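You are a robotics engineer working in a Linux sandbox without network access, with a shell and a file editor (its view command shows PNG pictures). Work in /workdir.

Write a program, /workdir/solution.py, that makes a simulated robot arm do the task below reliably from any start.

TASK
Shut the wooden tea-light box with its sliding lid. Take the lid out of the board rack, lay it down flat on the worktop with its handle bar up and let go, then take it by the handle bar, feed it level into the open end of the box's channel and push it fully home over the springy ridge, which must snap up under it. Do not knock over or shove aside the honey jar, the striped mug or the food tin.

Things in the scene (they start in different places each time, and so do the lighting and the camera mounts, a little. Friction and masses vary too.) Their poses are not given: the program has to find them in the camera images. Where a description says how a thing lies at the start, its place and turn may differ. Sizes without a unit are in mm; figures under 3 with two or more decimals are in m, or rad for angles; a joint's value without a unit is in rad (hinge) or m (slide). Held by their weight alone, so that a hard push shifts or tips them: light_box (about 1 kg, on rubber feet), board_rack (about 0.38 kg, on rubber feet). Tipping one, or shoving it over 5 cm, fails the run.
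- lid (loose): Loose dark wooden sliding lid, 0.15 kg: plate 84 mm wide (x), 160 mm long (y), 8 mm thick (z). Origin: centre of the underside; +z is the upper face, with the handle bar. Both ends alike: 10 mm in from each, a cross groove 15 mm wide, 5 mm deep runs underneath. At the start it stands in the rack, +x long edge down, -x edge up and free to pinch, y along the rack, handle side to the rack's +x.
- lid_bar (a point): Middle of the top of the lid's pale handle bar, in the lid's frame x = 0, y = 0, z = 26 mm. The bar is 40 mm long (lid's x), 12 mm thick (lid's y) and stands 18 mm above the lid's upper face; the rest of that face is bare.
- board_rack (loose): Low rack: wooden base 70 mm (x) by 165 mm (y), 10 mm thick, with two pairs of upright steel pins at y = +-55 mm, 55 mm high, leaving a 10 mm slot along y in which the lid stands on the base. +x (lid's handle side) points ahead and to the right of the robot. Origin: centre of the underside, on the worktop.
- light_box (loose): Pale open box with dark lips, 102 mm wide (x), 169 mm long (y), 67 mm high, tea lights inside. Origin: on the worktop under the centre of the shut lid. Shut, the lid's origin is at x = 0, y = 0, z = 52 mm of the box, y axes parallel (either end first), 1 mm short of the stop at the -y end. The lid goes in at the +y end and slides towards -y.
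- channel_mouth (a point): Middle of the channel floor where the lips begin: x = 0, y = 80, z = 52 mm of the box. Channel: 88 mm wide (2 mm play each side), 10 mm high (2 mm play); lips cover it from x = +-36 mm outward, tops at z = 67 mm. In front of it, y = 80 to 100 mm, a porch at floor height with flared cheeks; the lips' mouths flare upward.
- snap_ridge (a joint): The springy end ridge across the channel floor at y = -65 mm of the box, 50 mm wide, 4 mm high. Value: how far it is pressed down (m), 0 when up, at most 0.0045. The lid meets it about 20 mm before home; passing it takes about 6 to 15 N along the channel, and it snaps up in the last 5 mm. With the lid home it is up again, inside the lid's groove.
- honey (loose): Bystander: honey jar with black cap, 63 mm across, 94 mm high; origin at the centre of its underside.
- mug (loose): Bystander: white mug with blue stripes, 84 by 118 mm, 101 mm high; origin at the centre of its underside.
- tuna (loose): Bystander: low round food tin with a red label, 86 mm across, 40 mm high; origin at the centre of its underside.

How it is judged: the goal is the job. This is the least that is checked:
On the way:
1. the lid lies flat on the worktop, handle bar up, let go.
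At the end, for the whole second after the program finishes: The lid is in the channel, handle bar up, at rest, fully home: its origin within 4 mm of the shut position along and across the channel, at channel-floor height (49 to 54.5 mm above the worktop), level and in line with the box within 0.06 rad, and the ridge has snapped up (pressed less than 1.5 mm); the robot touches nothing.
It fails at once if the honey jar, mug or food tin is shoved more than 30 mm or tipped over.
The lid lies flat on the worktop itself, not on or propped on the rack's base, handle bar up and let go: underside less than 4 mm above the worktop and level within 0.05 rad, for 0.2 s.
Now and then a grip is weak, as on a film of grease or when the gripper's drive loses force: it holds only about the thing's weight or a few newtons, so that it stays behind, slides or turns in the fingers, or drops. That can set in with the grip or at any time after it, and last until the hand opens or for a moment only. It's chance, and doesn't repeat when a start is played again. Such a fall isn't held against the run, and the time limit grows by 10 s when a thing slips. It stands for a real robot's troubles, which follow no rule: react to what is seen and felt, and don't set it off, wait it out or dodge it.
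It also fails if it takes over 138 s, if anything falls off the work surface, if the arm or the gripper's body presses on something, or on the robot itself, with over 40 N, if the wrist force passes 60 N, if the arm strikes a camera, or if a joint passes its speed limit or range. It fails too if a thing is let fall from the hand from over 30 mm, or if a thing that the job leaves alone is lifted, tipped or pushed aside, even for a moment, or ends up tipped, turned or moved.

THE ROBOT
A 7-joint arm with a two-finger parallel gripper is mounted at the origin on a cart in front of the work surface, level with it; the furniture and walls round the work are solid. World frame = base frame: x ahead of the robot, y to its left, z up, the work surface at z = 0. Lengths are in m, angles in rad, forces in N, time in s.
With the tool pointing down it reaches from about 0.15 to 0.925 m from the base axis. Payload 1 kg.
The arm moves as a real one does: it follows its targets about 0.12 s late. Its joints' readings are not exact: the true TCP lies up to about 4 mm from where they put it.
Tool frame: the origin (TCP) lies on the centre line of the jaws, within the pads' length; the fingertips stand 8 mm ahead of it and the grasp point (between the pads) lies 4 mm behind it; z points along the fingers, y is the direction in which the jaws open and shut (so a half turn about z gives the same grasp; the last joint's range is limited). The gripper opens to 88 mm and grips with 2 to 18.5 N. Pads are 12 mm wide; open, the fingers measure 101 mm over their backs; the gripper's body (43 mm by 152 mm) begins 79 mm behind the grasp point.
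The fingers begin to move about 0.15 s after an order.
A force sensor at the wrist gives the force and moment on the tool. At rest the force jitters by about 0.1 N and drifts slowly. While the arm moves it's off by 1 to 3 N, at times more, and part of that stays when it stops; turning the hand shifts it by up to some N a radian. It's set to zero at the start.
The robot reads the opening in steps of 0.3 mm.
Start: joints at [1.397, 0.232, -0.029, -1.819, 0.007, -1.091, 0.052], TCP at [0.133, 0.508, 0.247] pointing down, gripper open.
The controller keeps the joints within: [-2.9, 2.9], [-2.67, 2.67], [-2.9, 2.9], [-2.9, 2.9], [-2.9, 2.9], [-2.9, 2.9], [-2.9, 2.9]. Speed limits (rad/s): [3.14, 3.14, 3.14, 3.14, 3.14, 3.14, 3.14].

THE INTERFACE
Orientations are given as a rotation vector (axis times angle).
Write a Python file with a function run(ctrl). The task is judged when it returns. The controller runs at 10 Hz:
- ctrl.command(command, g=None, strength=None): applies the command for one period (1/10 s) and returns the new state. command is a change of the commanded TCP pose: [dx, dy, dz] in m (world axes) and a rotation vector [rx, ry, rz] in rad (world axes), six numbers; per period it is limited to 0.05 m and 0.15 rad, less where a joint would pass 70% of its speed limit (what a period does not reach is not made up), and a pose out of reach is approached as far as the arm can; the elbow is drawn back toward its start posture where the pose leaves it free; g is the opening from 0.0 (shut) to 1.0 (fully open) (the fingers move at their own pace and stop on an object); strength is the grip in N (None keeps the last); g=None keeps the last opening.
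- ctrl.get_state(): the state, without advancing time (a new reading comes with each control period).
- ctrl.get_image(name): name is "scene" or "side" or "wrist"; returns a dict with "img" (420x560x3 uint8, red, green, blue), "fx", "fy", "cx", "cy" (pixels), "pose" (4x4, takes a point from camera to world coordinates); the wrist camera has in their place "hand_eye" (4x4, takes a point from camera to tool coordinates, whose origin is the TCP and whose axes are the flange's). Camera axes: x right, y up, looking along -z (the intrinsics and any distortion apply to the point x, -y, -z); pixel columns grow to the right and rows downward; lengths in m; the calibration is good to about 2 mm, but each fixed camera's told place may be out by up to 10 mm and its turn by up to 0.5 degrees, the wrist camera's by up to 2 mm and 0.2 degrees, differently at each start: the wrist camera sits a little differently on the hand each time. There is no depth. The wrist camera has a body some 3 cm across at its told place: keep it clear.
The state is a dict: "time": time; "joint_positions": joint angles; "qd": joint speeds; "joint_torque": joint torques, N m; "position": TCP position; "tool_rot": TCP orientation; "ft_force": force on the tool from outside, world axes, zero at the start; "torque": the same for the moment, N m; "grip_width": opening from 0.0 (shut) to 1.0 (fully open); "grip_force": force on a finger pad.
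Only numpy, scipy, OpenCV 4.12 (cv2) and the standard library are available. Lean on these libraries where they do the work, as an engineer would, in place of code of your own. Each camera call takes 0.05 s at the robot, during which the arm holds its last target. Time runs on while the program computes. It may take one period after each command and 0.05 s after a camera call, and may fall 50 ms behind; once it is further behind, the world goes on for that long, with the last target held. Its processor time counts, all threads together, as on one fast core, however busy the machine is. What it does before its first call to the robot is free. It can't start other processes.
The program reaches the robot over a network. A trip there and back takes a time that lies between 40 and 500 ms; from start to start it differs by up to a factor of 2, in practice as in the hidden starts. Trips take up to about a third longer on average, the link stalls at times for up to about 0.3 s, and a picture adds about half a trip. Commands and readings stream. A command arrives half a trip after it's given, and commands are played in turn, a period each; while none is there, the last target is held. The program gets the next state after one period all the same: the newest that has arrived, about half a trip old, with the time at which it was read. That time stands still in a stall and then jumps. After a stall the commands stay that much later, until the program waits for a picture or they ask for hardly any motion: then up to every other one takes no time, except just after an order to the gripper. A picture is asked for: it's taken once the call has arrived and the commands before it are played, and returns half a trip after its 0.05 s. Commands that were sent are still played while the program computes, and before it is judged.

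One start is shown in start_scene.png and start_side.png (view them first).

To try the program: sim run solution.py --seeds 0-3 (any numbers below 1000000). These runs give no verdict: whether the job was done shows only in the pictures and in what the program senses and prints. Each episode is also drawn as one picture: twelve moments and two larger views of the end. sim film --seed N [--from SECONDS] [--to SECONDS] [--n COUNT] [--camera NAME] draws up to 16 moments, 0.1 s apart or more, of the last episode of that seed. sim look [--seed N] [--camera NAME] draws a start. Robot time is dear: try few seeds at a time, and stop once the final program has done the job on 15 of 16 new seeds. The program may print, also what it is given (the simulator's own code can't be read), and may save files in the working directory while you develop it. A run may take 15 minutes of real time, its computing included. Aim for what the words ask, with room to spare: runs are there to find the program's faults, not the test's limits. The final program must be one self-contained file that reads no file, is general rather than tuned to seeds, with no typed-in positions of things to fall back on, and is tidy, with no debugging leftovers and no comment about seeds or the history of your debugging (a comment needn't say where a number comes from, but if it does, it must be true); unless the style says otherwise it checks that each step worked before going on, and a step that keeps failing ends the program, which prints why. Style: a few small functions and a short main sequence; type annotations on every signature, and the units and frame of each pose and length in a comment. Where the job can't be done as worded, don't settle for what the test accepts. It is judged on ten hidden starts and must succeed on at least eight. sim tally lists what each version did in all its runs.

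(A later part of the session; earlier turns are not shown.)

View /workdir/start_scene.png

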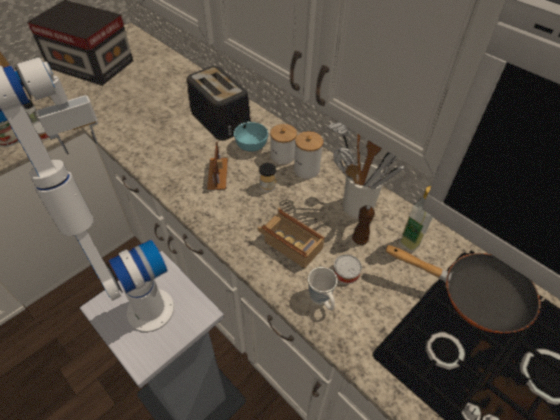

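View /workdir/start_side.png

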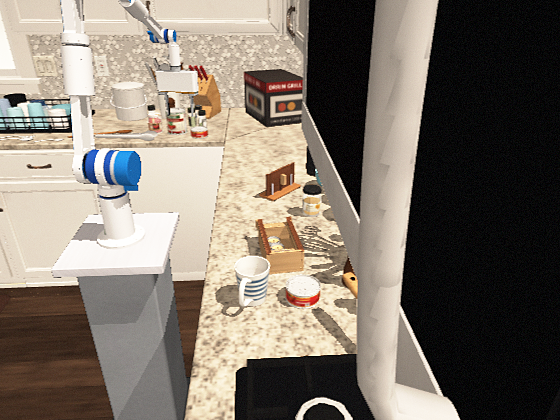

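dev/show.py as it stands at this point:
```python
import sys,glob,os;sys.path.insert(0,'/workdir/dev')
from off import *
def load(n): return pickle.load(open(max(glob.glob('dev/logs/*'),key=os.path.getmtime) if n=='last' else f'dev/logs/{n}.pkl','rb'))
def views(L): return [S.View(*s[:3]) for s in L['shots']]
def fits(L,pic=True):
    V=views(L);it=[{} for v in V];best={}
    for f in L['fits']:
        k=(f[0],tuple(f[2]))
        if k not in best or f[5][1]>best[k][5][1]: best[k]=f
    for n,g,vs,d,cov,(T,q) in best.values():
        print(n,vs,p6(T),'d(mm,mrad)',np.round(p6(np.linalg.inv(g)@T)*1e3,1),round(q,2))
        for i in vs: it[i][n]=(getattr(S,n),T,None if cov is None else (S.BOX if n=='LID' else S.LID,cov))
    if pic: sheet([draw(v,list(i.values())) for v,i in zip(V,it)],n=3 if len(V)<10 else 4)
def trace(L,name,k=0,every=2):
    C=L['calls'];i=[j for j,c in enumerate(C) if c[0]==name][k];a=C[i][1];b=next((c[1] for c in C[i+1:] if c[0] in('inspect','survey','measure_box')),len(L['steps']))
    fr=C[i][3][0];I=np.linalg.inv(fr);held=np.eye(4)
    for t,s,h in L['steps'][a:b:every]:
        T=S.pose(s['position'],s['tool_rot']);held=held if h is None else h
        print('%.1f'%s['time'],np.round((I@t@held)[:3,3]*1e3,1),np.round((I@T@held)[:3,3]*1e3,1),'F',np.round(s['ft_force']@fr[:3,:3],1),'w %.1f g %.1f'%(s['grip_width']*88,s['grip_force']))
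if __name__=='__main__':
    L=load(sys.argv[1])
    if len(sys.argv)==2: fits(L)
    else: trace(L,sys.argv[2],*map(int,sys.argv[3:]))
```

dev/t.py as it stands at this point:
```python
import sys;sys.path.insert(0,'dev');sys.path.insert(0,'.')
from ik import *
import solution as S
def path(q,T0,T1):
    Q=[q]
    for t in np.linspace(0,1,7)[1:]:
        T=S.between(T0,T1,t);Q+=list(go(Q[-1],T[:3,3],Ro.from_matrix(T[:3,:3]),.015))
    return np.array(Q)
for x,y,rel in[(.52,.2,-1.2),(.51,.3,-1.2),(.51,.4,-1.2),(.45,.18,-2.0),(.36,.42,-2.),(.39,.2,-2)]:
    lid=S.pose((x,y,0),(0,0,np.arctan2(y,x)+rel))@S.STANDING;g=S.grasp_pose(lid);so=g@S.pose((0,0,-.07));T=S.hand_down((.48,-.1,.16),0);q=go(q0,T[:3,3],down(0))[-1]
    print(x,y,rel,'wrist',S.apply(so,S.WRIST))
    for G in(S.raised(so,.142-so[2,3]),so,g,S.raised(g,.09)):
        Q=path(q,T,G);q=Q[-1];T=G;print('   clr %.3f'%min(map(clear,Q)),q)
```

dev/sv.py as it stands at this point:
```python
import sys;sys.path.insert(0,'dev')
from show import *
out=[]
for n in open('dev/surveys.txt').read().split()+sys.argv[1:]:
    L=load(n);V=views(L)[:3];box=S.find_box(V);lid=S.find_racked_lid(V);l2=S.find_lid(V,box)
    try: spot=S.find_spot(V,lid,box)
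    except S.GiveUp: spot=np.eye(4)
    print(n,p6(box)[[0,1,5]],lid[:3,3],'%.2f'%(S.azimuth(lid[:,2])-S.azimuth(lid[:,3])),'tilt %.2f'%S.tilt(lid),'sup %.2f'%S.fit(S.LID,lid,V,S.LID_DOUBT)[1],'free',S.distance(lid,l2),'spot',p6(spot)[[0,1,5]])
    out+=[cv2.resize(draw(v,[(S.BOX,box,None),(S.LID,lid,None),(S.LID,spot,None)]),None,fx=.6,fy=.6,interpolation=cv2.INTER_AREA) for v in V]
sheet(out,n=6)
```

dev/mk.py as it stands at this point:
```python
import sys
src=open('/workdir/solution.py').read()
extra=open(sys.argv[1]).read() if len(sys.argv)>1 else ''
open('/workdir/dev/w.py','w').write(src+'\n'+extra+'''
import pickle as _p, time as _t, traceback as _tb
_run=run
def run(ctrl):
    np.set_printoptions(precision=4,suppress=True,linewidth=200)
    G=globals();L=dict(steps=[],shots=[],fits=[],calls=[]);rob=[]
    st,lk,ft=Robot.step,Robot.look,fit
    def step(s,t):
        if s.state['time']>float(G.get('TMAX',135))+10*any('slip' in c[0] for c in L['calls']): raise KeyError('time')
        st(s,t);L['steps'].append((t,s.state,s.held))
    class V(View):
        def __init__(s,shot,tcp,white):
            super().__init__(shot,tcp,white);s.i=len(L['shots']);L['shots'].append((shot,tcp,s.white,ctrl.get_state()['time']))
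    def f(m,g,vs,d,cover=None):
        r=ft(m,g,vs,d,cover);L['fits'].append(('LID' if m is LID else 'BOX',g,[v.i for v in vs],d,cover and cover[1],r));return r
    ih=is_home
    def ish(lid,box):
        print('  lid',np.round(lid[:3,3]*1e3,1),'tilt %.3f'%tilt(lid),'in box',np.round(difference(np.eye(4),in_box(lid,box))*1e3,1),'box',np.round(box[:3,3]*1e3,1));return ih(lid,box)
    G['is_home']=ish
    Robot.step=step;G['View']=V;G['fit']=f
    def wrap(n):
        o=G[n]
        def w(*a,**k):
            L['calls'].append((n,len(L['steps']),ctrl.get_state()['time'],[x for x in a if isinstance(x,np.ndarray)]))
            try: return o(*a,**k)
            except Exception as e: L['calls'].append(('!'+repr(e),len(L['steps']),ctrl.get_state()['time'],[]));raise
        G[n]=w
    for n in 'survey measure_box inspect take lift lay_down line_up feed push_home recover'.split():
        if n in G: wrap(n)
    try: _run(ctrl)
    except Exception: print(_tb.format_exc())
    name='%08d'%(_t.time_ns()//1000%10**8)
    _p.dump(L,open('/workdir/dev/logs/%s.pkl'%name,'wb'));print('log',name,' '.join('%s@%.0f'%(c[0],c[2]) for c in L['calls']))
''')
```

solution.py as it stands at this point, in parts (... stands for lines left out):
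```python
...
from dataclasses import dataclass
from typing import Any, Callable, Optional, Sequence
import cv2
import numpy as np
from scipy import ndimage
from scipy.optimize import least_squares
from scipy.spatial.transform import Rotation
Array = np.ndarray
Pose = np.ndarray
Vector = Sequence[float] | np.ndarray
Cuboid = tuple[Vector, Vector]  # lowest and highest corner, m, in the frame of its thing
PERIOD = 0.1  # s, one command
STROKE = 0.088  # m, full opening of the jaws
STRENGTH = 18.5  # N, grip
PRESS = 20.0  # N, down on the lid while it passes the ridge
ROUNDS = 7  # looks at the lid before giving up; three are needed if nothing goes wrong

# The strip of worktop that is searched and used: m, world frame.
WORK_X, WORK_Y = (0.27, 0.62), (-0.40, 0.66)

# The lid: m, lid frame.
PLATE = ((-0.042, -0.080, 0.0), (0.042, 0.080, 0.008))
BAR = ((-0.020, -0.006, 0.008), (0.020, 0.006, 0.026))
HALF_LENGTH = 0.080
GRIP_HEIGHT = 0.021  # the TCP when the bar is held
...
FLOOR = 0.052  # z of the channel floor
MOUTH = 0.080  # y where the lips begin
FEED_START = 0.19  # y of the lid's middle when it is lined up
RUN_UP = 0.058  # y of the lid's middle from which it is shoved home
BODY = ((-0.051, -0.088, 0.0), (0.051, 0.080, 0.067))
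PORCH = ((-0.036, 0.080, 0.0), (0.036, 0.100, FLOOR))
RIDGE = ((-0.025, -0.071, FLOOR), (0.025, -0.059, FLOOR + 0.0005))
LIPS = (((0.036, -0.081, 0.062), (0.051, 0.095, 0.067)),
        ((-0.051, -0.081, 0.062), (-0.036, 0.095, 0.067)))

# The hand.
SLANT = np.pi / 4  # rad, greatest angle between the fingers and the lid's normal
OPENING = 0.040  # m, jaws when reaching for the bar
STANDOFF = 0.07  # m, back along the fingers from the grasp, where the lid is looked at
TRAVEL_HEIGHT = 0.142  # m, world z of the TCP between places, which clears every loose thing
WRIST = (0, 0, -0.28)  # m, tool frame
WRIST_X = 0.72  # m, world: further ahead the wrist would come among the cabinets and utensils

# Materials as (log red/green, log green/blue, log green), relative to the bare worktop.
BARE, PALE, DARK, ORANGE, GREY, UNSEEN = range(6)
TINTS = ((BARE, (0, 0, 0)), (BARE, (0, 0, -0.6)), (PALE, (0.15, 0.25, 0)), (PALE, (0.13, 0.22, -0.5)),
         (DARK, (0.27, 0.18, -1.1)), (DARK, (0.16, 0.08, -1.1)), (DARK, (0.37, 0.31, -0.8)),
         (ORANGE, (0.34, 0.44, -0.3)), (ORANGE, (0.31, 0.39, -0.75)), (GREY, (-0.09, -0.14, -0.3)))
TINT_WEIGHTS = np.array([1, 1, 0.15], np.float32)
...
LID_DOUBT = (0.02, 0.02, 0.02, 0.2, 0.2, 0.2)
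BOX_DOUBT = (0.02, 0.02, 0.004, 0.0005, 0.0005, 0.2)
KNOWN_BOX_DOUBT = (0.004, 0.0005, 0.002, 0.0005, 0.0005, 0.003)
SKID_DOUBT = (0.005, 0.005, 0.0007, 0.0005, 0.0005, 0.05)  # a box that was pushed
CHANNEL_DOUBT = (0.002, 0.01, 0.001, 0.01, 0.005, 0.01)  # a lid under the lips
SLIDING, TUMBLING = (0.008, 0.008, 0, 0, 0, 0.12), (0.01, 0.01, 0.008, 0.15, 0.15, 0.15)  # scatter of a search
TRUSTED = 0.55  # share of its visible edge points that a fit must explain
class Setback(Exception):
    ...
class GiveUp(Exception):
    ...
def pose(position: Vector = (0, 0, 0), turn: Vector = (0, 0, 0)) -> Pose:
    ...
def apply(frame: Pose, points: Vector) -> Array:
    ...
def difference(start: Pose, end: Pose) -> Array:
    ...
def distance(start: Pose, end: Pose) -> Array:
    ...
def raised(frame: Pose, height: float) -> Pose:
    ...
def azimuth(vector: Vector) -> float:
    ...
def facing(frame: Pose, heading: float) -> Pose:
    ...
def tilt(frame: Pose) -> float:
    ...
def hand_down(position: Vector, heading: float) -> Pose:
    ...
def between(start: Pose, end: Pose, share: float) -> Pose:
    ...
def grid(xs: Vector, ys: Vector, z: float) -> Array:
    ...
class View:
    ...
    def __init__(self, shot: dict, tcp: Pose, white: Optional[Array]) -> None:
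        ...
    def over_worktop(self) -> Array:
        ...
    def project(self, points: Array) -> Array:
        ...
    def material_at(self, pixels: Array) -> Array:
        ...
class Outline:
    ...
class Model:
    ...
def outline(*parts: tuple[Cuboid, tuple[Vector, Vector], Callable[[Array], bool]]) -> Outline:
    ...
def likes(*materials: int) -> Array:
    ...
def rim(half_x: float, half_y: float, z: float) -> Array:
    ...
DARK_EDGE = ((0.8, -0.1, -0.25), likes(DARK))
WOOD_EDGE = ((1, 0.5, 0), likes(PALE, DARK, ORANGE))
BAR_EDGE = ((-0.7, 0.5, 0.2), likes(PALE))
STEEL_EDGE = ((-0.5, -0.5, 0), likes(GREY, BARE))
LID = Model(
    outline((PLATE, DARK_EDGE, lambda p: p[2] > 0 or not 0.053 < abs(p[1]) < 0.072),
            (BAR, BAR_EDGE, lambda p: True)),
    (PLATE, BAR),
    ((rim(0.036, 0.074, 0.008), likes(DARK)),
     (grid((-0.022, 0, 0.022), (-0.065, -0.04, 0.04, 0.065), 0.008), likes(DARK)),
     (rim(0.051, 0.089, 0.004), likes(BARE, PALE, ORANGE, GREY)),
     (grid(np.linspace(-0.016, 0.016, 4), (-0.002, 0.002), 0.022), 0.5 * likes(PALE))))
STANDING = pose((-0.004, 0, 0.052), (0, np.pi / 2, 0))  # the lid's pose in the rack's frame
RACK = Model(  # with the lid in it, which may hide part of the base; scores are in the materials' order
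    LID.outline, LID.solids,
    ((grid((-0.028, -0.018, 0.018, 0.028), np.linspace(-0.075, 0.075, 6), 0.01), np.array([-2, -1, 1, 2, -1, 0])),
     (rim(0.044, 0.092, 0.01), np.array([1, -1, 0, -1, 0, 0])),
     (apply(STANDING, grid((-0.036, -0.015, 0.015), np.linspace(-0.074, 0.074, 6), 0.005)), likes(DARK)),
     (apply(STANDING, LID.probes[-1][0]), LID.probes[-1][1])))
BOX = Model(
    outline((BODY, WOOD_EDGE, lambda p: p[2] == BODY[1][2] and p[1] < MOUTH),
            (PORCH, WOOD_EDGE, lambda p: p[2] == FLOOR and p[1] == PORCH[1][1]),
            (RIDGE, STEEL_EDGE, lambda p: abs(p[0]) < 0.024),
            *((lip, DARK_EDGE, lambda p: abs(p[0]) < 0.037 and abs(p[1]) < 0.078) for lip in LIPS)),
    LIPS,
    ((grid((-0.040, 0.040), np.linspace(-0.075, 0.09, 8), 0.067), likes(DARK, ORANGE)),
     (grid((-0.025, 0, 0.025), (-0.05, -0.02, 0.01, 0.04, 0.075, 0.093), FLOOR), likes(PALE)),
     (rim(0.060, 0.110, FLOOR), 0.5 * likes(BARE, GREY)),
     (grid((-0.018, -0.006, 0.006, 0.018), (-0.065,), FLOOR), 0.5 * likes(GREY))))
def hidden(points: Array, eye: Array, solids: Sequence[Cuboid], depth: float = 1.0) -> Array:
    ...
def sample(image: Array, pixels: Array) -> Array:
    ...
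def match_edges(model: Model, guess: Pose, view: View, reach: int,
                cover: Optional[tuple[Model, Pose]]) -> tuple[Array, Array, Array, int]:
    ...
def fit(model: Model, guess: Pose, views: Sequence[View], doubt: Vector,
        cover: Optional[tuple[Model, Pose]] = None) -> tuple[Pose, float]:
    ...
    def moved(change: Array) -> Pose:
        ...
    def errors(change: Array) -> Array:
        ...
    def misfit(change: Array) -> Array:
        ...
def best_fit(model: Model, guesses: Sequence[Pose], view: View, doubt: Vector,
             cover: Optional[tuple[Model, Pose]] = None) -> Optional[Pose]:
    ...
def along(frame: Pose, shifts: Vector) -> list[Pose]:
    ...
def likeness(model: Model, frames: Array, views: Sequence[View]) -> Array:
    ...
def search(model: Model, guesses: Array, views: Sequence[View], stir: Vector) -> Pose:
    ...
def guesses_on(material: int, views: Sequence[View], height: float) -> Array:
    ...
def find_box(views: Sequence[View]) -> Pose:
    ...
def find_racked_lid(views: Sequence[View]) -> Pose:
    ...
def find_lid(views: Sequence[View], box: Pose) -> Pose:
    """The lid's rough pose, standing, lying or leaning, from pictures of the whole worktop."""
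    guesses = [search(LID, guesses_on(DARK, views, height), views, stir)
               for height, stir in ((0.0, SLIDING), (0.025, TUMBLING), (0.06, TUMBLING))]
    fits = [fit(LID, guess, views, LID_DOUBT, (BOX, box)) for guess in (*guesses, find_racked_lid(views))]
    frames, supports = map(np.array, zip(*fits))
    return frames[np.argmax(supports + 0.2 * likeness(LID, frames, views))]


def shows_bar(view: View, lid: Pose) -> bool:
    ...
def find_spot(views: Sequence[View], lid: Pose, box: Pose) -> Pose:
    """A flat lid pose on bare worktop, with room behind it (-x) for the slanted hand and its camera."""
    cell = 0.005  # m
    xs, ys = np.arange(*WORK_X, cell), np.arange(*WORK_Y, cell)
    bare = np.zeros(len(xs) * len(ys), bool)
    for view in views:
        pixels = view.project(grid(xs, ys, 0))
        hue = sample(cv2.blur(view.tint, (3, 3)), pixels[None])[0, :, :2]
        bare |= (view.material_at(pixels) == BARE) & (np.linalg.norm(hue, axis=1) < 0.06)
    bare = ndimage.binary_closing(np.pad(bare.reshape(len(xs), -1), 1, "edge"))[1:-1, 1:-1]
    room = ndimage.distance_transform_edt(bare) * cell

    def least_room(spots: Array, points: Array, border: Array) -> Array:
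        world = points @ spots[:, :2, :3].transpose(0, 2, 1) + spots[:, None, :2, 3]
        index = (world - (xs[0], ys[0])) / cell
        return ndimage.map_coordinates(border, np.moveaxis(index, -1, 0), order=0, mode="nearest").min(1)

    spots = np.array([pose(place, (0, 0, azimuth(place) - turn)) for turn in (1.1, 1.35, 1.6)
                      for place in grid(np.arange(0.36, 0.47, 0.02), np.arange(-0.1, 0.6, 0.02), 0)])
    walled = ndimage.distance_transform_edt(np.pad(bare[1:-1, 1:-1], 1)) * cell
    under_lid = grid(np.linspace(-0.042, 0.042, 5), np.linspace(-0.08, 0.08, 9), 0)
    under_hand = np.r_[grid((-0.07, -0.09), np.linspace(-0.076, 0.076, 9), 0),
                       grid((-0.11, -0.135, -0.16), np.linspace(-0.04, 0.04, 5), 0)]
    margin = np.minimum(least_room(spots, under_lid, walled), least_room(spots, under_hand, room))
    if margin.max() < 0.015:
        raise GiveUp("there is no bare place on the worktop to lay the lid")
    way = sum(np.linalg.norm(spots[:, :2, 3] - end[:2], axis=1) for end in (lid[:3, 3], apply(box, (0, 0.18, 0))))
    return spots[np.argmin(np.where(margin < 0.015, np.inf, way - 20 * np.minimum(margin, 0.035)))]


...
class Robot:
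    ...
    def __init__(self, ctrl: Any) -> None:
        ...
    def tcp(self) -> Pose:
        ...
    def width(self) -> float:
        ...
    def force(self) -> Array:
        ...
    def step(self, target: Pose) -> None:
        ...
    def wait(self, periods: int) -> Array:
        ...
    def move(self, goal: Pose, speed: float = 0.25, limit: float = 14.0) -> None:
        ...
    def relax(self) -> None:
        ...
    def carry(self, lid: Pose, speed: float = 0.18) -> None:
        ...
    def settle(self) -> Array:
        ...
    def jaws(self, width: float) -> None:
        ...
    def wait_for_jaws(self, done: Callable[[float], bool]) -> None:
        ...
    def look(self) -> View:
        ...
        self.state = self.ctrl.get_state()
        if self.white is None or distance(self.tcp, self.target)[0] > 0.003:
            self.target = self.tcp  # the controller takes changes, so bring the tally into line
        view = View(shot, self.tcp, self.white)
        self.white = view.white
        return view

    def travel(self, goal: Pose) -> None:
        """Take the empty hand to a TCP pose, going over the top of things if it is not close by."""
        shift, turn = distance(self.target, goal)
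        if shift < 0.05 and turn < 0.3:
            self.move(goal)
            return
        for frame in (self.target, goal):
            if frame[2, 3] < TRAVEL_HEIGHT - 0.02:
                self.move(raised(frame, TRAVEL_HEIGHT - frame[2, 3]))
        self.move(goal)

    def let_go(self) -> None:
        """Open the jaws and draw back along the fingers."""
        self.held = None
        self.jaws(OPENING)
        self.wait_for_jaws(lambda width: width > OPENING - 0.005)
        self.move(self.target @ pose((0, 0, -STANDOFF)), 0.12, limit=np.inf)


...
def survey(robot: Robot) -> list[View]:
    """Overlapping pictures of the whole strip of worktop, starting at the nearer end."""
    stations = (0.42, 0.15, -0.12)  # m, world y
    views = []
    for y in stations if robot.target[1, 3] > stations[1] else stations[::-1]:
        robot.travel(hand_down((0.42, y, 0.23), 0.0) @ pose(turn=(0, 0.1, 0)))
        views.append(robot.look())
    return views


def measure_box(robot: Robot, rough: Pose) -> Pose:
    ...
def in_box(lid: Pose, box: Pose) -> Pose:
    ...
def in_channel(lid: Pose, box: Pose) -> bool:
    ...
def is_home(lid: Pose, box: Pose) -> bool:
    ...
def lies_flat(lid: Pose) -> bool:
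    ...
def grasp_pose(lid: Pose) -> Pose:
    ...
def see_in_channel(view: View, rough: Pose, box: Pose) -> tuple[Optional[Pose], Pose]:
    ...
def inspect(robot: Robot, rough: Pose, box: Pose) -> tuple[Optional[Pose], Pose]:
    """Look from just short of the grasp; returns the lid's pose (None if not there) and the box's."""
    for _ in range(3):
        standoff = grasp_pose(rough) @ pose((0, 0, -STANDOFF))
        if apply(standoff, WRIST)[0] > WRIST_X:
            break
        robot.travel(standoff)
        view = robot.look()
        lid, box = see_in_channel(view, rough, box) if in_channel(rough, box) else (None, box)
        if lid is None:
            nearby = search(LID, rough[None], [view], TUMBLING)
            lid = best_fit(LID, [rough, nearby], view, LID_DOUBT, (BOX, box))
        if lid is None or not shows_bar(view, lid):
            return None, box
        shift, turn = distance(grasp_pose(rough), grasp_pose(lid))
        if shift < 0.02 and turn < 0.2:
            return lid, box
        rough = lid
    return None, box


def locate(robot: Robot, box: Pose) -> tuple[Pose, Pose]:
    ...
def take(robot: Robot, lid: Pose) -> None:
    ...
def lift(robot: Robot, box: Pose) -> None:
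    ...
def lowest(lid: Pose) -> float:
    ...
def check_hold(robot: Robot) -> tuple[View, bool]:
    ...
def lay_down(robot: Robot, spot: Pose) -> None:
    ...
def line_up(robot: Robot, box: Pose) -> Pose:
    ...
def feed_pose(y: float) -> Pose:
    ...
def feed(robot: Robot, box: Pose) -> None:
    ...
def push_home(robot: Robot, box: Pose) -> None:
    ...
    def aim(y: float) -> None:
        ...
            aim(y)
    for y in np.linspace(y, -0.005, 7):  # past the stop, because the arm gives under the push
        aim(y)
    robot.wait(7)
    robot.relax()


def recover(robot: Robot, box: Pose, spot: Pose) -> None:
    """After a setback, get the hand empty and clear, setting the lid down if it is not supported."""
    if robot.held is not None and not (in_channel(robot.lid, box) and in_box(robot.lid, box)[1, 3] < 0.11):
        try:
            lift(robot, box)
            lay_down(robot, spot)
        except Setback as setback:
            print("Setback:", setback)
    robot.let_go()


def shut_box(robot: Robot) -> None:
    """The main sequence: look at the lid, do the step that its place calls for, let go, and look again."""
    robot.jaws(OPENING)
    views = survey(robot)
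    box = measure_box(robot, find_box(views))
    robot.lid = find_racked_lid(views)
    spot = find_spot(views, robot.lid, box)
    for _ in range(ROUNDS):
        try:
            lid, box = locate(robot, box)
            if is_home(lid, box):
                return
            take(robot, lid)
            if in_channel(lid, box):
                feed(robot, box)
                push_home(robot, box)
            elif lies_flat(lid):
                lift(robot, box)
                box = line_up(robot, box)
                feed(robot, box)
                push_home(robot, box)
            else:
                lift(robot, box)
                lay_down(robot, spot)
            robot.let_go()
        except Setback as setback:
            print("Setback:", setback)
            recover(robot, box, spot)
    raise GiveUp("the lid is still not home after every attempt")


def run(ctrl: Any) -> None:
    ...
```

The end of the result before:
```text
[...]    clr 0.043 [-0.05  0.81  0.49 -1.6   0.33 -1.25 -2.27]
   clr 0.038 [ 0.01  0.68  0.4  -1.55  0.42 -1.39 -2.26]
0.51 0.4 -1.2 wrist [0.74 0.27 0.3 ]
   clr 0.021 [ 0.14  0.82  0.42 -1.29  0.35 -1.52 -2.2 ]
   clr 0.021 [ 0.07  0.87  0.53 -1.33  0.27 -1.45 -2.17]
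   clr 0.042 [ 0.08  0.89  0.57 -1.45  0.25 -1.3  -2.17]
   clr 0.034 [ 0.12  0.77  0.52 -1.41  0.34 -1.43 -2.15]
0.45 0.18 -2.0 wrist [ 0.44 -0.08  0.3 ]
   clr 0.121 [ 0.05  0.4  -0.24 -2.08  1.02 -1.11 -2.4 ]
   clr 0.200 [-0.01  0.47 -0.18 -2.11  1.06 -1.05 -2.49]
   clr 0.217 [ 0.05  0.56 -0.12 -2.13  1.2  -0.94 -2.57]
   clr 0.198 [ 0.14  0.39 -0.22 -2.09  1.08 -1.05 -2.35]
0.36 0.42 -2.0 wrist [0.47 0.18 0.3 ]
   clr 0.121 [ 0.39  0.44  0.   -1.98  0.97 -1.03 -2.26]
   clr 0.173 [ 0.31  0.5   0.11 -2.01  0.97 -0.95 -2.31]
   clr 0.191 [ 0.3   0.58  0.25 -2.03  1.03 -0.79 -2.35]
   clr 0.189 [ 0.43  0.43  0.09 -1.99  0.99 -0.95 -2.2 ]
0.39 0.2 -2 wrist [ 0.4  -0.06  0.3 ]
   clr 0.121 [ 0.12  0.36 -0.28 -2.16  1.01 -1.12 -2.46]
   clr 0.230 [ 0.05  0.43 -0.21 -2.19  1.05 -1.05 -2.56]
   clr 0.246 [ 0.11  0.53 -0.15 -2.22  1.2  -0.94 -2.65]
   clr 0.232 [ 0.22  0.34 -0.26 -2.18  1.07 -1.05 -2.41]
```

```bash
cd /workdir; cat > dev/t.py <<'E'
import sys;sys.path.insert(0,'dev')
from show import *
from solution import *
for n in open('dev/surveys.txt').read().split()[:10]:
    L=load(n);V=views(L)[:3];box=find_box(V);print(n)
    G=[search(LID, guesses_on(DARK, V, h), V, st) for h, st in ((0.0, SLIDING), (0.025, TUMBLING), (0.06, TUMBLING))]+[find_racked_lid(V)]
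    for g in G:
        T,q=fit(LID,g,V,LID_DOUBT,(BOX,box));print('  ',T[:3,3],'%.2f sup %.2f like %.2f'%(tilt(T),q,likeness(LID,T[None],V)[0]),[shows_bar(v,T) for v in V])
E
python3 dev/t.py
```

```text
24822602
   [ 0.425  -0.2076 -0.0085] 0.04 sup 0.10 like 0.52 [False, False, True]
   [ 0.4514 -0.2252 -0.035 ] 0.60 sup 0.09 like 0.32 [False, False, True]
   [0.2713 0.0571 0.063 ] 0.62 sup 0.82 like 0.68 [False, False, False]
   [0.4632 0.4021 0.0542] 1.57 sup 0.58 like 1.86 [True, False, False]
42138630
   [ 0.5018 -0.0438 -0.0023] 0.13 sup 0.09 like -0.58 [False, True, True]
   [ 0.4902 -0.0406  0.0016] 0.87 sup 0.12 like -0.86 [False, True, True]
   [0.268  0.0681 0.0623] 0.69 sup 0.81 like 0.64 [False, False, False]
   [0.3875 0.2684 0.0475] 1.58 sup 0.71 like 3.61 [True, True, False]
65184589
   [0.3968 0.3014 0.    ] 0.00 sup 0.00 like 1.84 [False, True, False]
   [0.4036 0.2916 0.0101] 0.64 sup 0.41 like 2.05 [False, True, False]
   [0.4154 0.2591 0.0802] 0.28 sup 0.25 like 0.81 [False, True, False]
   [0.4037 0.2897 0.0508] 1.58 sup 0.58 like 4.38 [True, True, False]
85468613
   [0.3734 0.4237 0.0066] 0.37 sup 0.24 like 1.08 [False, False, False]
   [0.3969 0.3923 0.0482] 0.37 sup 0.24 like 0.95 [True, False, False]
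   [0.4031 0.3804 0.0314] 0.32 sup 0.21 like 0.97 [True, False, False]
   [0.3891 0.3934 0.0473] 1.57 sup 0.63 like 3.28 [True, True, False]
04081770
   [ 0.3479  0.3742 -0.0046] 0.23 sup 0.30 like 0.73 [False, False, False]
   [0.379  0.3468 0.0346] 0.68 sup 0.39 like 1.08 [False, True, False]
   [0.3791 0.3468 0.0346] 0.68 sup 0.39 like 1.08 [False, True, False]
   [0.3741 0.3528 0.0481] 1.58 sup 0.46 like 3.39 [True, True, False]
22481097
   [0.5016 0.2902 0.011 ] 0.32 sup 0.36 like 1.94 [False, True, False]
   [0.5029 0.2817 0.0336] 0.87 sup 0.36 like 3.02 [True, True, False]
   [0.5024 0.2817 0.0336] 0.87 sup 0.36 like 2.92 [True, True, False]
   [0.5011 0.2925 0.0524] 1.57 sup 0.69 like 5.12 [True, True, False]
40310679
   [ 0.4211 -0.1831  0.0114] 0.21 sup 0.18 like 0.77 [False, False, True]
   [0.2445 0.1795 0.0168] 0.29 sup 0.60 like 0.77 [False, False, False]
   [ 0.2765 -0.0134  0.089 ] 0.36 sup 0.88 like 0.55 [False, False, False]
   [0.3656 0.4214 0.0522] 1.58 sup 0.85 like 1.37 [False, False, False]
61099244
   [ 0.5632 -0.1229  0.0265] 0.37 sup 0.14 like 0.34 [False, True, True]
   [ 0.5568 -0.1451  0.0455] 0.18 sup 0.23 like 0.59 [False, False, True]
   [ 0.5593 -0.1282  0.0444] 0.06 sup 0.27 like 0.47 [False, False, True]
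   [0.5083 0.3923 0.0477] 1.58 sup 0.80 like 3.13 [True, False, False]
82718396
   [ 0.5649 -0.0438  0.0118] 0.49 sup 0.08 like 1.20 [False, True, True]
   [ 0.5778 -0.0896 -0.0178] 0.45 sup 0.13 like -0.49 [False, True, True]
   [ 0.5539 -0.0222  0.0556] 0.66 sup 0.11 like 0.91 [False, True, True]
   [0.3826 0.4381 0.051 ] 1.54 sup 0.62 like 2.20 [True, False, False]
99175348
   [0.3849 0.2144 0.0021] 0.01 sup 0.28 like 0.70 [False, True, False]
   [0.3859 0.211  0.033 ] 0.71 sup 0.35 like 1.47 [False, True, False]
   [0.2914 0.2546 0.075 ] 0.25 sup 0.35 like 0.62 [False, False, False]
   [0.3892 0.2248 0.05  ] 1.57 sup 0.74 like 4.73 [False, True, False]
```

```bash
cd /workdir; python3 - <<'E'
s=open('solution.py').read()
def rep(a,b):
    global s
    assert s.count(a)==1,a
    s=s.replace(a,b)
def span(a,b,new):
    global s
    i=s.index(a);j=s.index(b,i) if b else len(s)
    s=s[:i]+new+s[j:]
rep("(0.27, 0.62), (-0.40, 0.66)","(0.28, 0.62), (-0.40, 0.74)")
rep("supports + 0.2 * likeness","supports * likeness")
rep("hand_down((0.42, y, 0.23), 0.0) @ pose(turn=(0, 0.1, 0))","hand_down((0.32, y, 0.29), 0.0) @ pose(turn=(0, 0.3, 0))")
rep("WRIST_X = 0.72","WRIST_X = 0.75")
rep("STANDOFF = 0.07","STANDOFF = 0.065")
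span('    def travel','    def let_go','''    def travel(self, goal: Pose) -> None:
        """Take the empty hand to a TCP pose; unless it is close by, over the top and from the near side."""
        shift, turn = distance(self.target, goal)
        if shift > 0.05 or turn > 0.3:
            for frame, back in ((self.target, 0.0), (goal, 0.035)):
                if frame[2, 3] < TRAVEL_HEIGHT - 0.01:
                    self.move(pose((-back, 0, TRAVEL_HEIGHT - frame[2, 3])) @ frame)
        self.move(goal)

''')
rep('''    bare = np.zeros(len(xs) * len(ys), bool)
''','''    bare, seen = np.zeros((2, len(xs) * len(ys)), bool)
''')
rep('''    bare = ndimage.binary_closing(np.pad(bare.reshape(len(xs), -1), 1, "edge"))[1:-1, 1:-1]
    room = ndimage.distance_transform_edt(bare) * cell
''','''        seen |= view.material_at(pixels) != UNSEEN
    things = ndimage.binary_opening((seen & ~bare).reshape(len(xs), -1))
    unknown = np.pad(ndimage.binary_opening(~seen.reshape(things.shape), iterations=2)[1:-1, 1:-1], 1, constant_values=True)
''')
rep('''points: Array, border: Array) -> Array:''','''points: Array, taken: Array) -> Array:''')
rep('''        return ndimage.map_coordinates(border, np''','''        room = ndimage.distance_transform_edt(~taken) * cell
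        return ndimage.map_coordinates(room, np''')
rep('''    walled = ndimage.distance_transform_edt(np.pad(bare[1:-1, 1:-1], 1)) * cell
''','')
rep("least_room(spots, under_lid, walled), least_room(spots, under_hand, room)","least_room(spots, under_lid, things | unknown), least_room(spots, under_hand, things)")
rep('''            lid = best_fit(LID, [rough, nearby], view, LID_DOUBT, (BOX, box))
''','''            lid = best_fit(LID, [rough, nearby], view, LID_DOUBT, (BOX, box))
        if lid is None:
            lid = best_fit(LID, [find_lid([view], box)], view, LID_DOUBT, (BOX, box))
''')
span('def recover','def shut_box','''def recover(robot: Robot, lid: Pose, box: Pose, spot: Pose) -> None:
    """After a setback, get the hand empty and clear; `lid` is where the lid was before it was taken."""
    supported = in_channel(robot.lid, box) and in_box(robot.lid, box)[1, 3] < 0.11
    if robot.held is not None and not supported:
        try:
            lift(robot, box)
            lay_down(robot, spot)
        except Setback as setback:
            print("Setback:", setback)
    if robot.held is None and not supported:  # it stayed behind or fell
        stayed = np.linalg.norm(robot.lid[:2, 3] - lid[:2, 3]) < 0.015 and robot.lid[2, 3] < lid[2, 3] + 0.07
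        robot.lid = lid if stayed else pose((*robot.lid[:2, 3], 0.08))
    robot.let_go()


''')
rep("recover(robot, box, spot)","recover(robot, lid, box, spot)")
rep("    robot.lid = find_racked_lid(views)\n    spot = find_spot(views, robot.lid, box)","    lid = robot.lid = find_racked_lid(views)\n    spot = find_spot(views, lid, box)")
open('solution.py','w').write(s)
s=open('dev/mk.py').read()
s=s.replace("    name='%08d'%(_t.time_ns()//1000%10**8)\n","").replace("rob=[]","name='%08d'%(_t.time_ns()//1000%10**8);print('log',name)")
s=s.replace("            L['calls'].append((n,","            if n in('inspect','take'): _p.dump(L,open('/workdir/dev/logs/%s.pkl'%name,'wb'))\n            L['calls'].append((n,").replace("print('log',name,' '.join","print(' '.join")
open('dev/mk.py','w').write(s)
E
python3 dev/sv.py | cut -c1-200; python3 dev/mk.py; sim run dev/w.py --seeds 7 | cut -c1-400;  sim run dev/w.py --seeds 25 | cut -c1-400;  sim run dev/w.py --seeds 30 | cut -c1-400; python3 dev/show.py last
```

View /workdir/dev/m.png

```text
24822602 [ 0.4505 -0.2659 -0.0028] [0.4604 0.3999 0.0519] -1.62 tilt 1.57 sup 0.59 free [0.0042 0.0692] spot [ 0.46    0.16   -0.7653]
42138630 [ 0.4802 -0.0164 -0.1108] [0.3874 0.2683 0.0476] -1.26 tilt 1.58 sup 0.71 free [0.0002 0.0073] spot [ 0.44    0.46   -0.2924]
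65184589 [ 0.5193 -0.1087  0.0616] [0.4036 0.2897 0.0509] -1.77 tilt 1.58 sup 0.58 free [0.0001 0.0038] spot [ 0.44    0.04   -1.0093]
85468613 [ 0.4493 -0.0519 -0.1625] [0.3891 0.3934 0.0477] -1.58 tilt 1.57 sup 0.63 free [0.0004 0.0015] spot [ 0.46    0.14   -1.3046]
04081770 [ 0.4728 -0.2218 -0.0251] [0.374  0.3521 0.0493] -1.49 tilt 1.58 sup 0.48 free [0.0014 0.0337] spot [ 0.46    0.02   -1.0565]
22481097 [ 0.5053 -0.1617 -0.1615] [0.5011 0.2925 0.0524] -1.94 tilt 1.57 sup 0.69 free [0.     0.0004] spot [ 0.46    0.06   -0.9703]
40310679 [ 0.4111 -0.2307 -0.0255] [0.3656 0.4214 0.0523] -1.98 tilt 1.58 sup 0.85 free [0.0001 0.0011] spot [ 0.4     0.06   -1.4511]
61099244 [ 0.5221 -0.1809 -0.1662] [0.5082 0.3922 0.0481] -1.35 tilt 1.58 sup 0.80 free [0.0004 0.0039] spot [ 0.46   0.18  -0.727]
82718396 [ 0.5419 -0.0611  0.0011] [0.3826 0.4379 0.0517] -1.65 tilt 1.55 sup 0.63 free [0.0007 0.0231] spot [ 0.46   0.18  -0.727]
99175348 [ 0.4223 -0.2209  0.0367] [0.3897 0.2249 0.0499] -1.81 tilt 1.57 sup 0.71 free [0.0001 0.0053] spot [ 0.42   -0.02   -1.1476]
seed 7: ran (74.75 s, 1.15 s of it while the program computed)
  peaks (forces smoothed over 0.04 s; joint_speed as a share of its limit): {'wrist_N': 21.48, 'joint_speed': 0.58}
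  printed:
    log 47843239
      lid [388.2 266.4  52.4] tilt 1.572 in box [-123.8  271.4   52.5 1924.7 -517.9 1920.1] box [479.8 -17.4  -0. ]
      lid [439.9 459.9   0.3] tilt 0.008 in box [ -94.7  469.5    0.3    2.8    7.9 -183.8] box [479.8 -17.4  -0. ]
      lid [481.5 -19.5  54.6] tilt 0.004 in box [ 0.9 -1.6 53.7 -4.1  0.2 -1.4] box [480.7 -17.8   0.9]
    The lid is home.
    survey@0 measure_box@13 inspect@16 take@23 lift@26 lay_down@27 inspect@40 take@48 lift@52 line_up@53 feed@58 push_home@65 inspect@71
seed 7 drawn, picture: /workdir/pics/film_23_7.png
1 run
seed 25: ran (76.26 s, 1.22 s of it while the program computed)
  peaks (forces smoothed over 0.04 s; joint_speed as a share of its limit): {'wrist_N': 21.43, 'joint_speed': 0.46}
  printed:
    log 26829048
      lid [507.5 390.6  52.9] tilt 1.583 in box [-108.   560.9   52.7 1942.5 -506.6 1916.1] box [ 522.  -180.4    0.1]
      lid [459.9 181.5   0.2] tilt 0.006 in box [-120.6  346.9    0.     3.3    5.5 -571.9] box [ 522.  -180.4    0.1]
      lid [ 522.  -181.6   52.5] tilt 0.001 in box [-0.  -0.9 52.4  0.8 -0.   1.8] box [ 522.1 -180.7    0.2]
    The lid is home.
    survey@0 measure_box@13 inspect@17 take@24 lift@29 lay_down@29 inspect@41 take@49 lift@53 line_up@55 feed@59 push_home@65 inspect@72
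seed 25 drawn, picture: /workdir/pics/film_24_25.png
1 run
seed 30: ran (77.15 s, 1.18 s of it while the program computed)
  peaks (forces smoothed over 0.04 s; joint_speed as a share of its limit): {'wrist_N': 20.38, 'joint_speed': 0.5}
  printed:
    log 07969366
      lid [384.1 437.   52.4] tilt 1.585 in box [-154.5  497.8   53.5 1763.3 -744.9 1735.3] box [540.3 -60.3  -1.2]
      lid [457.3 180.2  -1.2] tilt 0.011 in box [ -82.1  240.8   -0.    10.3   -4.7 -738.2] box [540.3 -60.3  -1.2]
      lid [539.6 -62.1  52.5] tilt 0.004 in box [-0.9 -1.5 53.5  3.6 -0.4 -0.6] box [540.5 -60.5  -1. ]
    The lid is home.
    survey@0 measure_box@13 inspect@17 take@24 lift@28 lay_down@29 inspect@41 take@49 lift@53 line_up@54 feed@60 push_home@66 inspect@73
seed 30 drawn, picture: /workdir/pics/film_25_30.png
1 run
BOX [0, 1, 2] [ 0.541  -0.0608 -0.0024  0.      0.      0.0135] d(mm,mrad) [ 2.2 -1.4 -2.4  0.   0.  18.5] 0.5
BOX [3] [ 0.5403 -0.0603 -0.0012 -0.      0.      0.0033] d(mm,mrad) [ -0.7   0.5   1.2  -0.    0.  -10.2] 0.83
LID [0, 1, 2] [ 0.387   0.4389  0.0516  0.6246  1.4676 -0.6284] d(mm,mrad) [  0.4   3.9   1.9 -20.7 -10.6   2. ] 0.75
LID [4] [ 0.3841  0.437   0.0524  0.6281  1.4939 -0.6241] d(mm,mrad) [-0.8 -3.4 -0.6 -3.4 25.1 -5.3] 0.86
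LID [5] [ 0.4606  0.1803  0.0401 -0.0026  0.0053  2.4151] d(mm,mrad) [  11.5   -0.7    3.8    2.3 -596.9    1.3] 0.89
LID [6] [ 0.4573  0.1802 -0.0012 -0.0059 -0.013   2.4067] d(mm,mrad) [ 3.4  2.2 -0.2 -9.7 -3.5 -7.1] 0.89
LID [7] [ 0.5398  0.0985  0.0888  0.0008 -0.0015  0.0041] d(mm,mrad) [-11.8  -1.2   3.6   1.  598.6   0.5] 0.88
BOX [7] [ 0.5382 -0.0603 -0.0008 -0.      0.      0.0028] d(mm,mrad) [-2.1  0.   0.3 -0.  -0.  -0.5] 0.99
BOX [8] [ 0.5405 -0.0605 -0.001   0.      0.      0.0014] d(mm,mrad) [ 2.3 -0.2 -0.2  0.   0.  -1.5] 0.97
LID [8] [ 0.5396 -0.0621  0.0525  0.0036 -0.0004  0.0007] d(mm,mrad) [ -0.9 -11.9   1.5   3.6  -0.4  -0.6] 0.75
```

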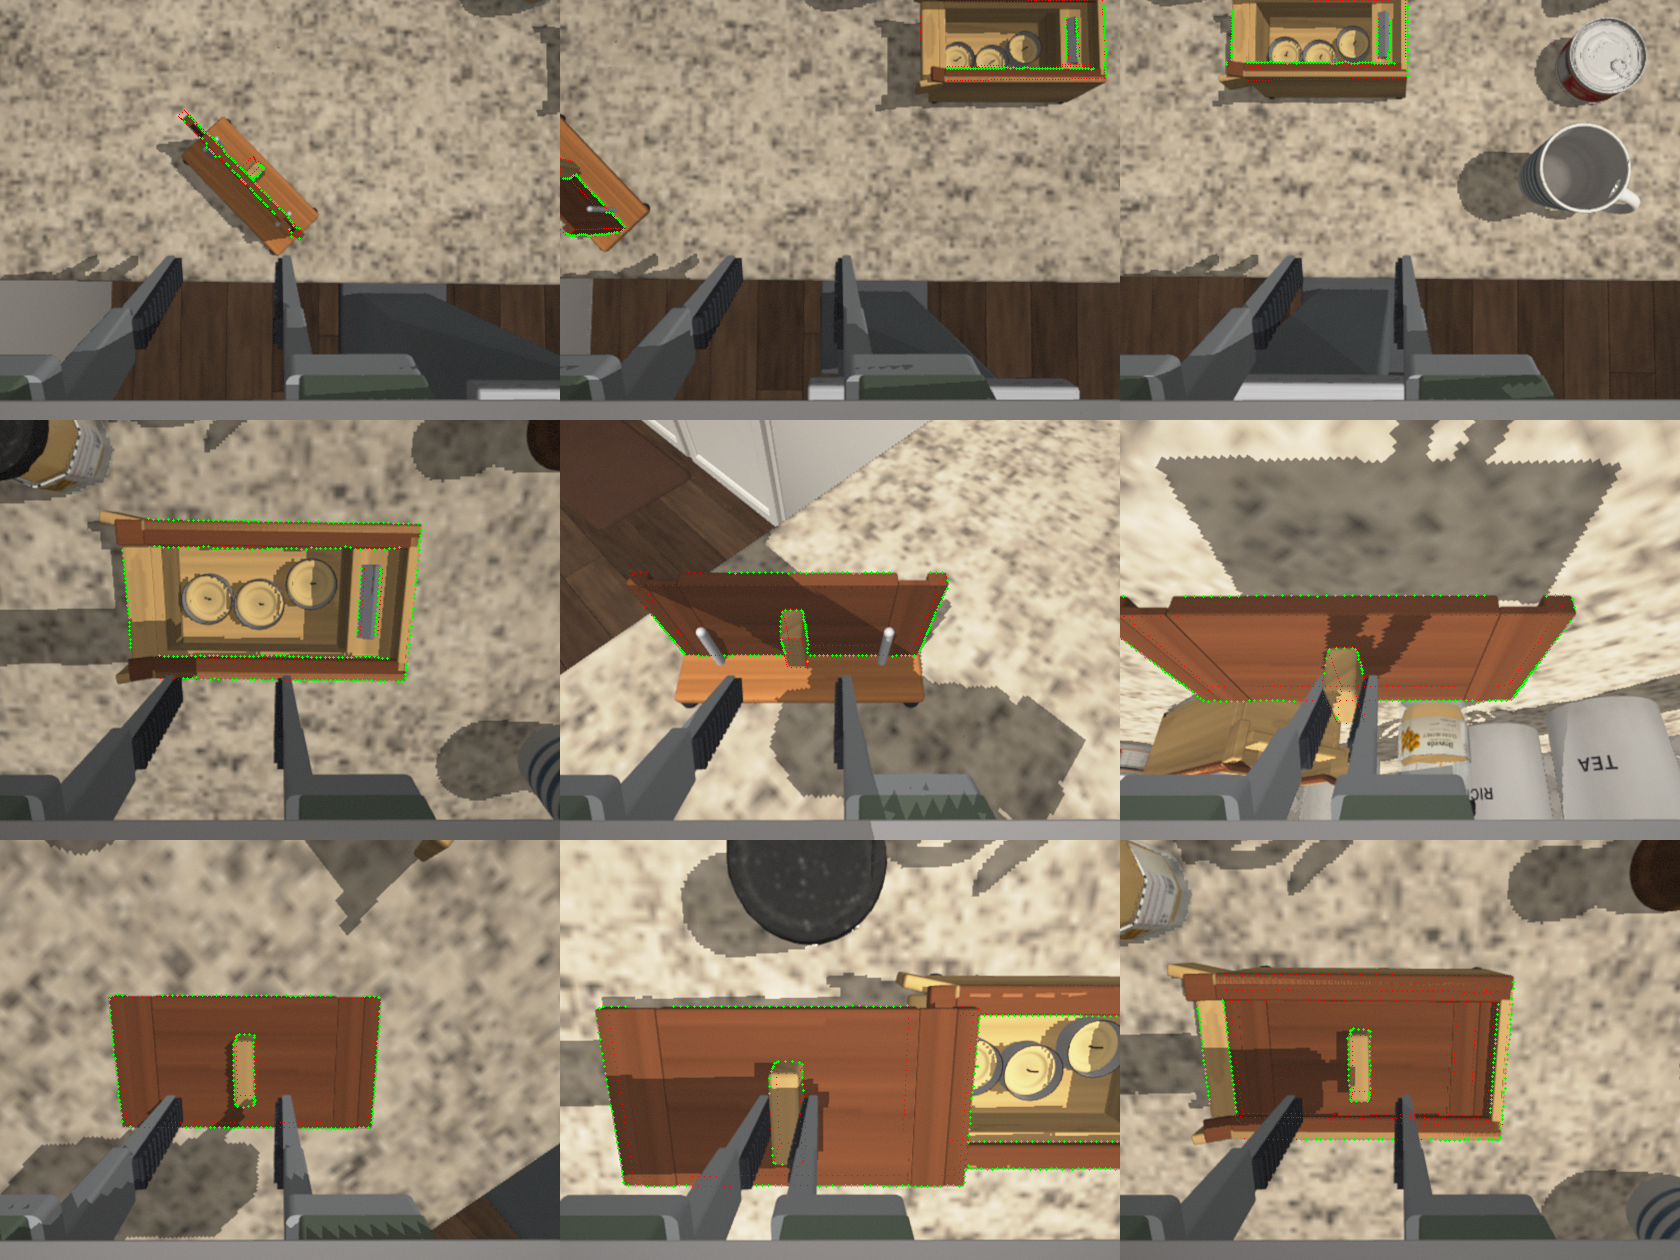

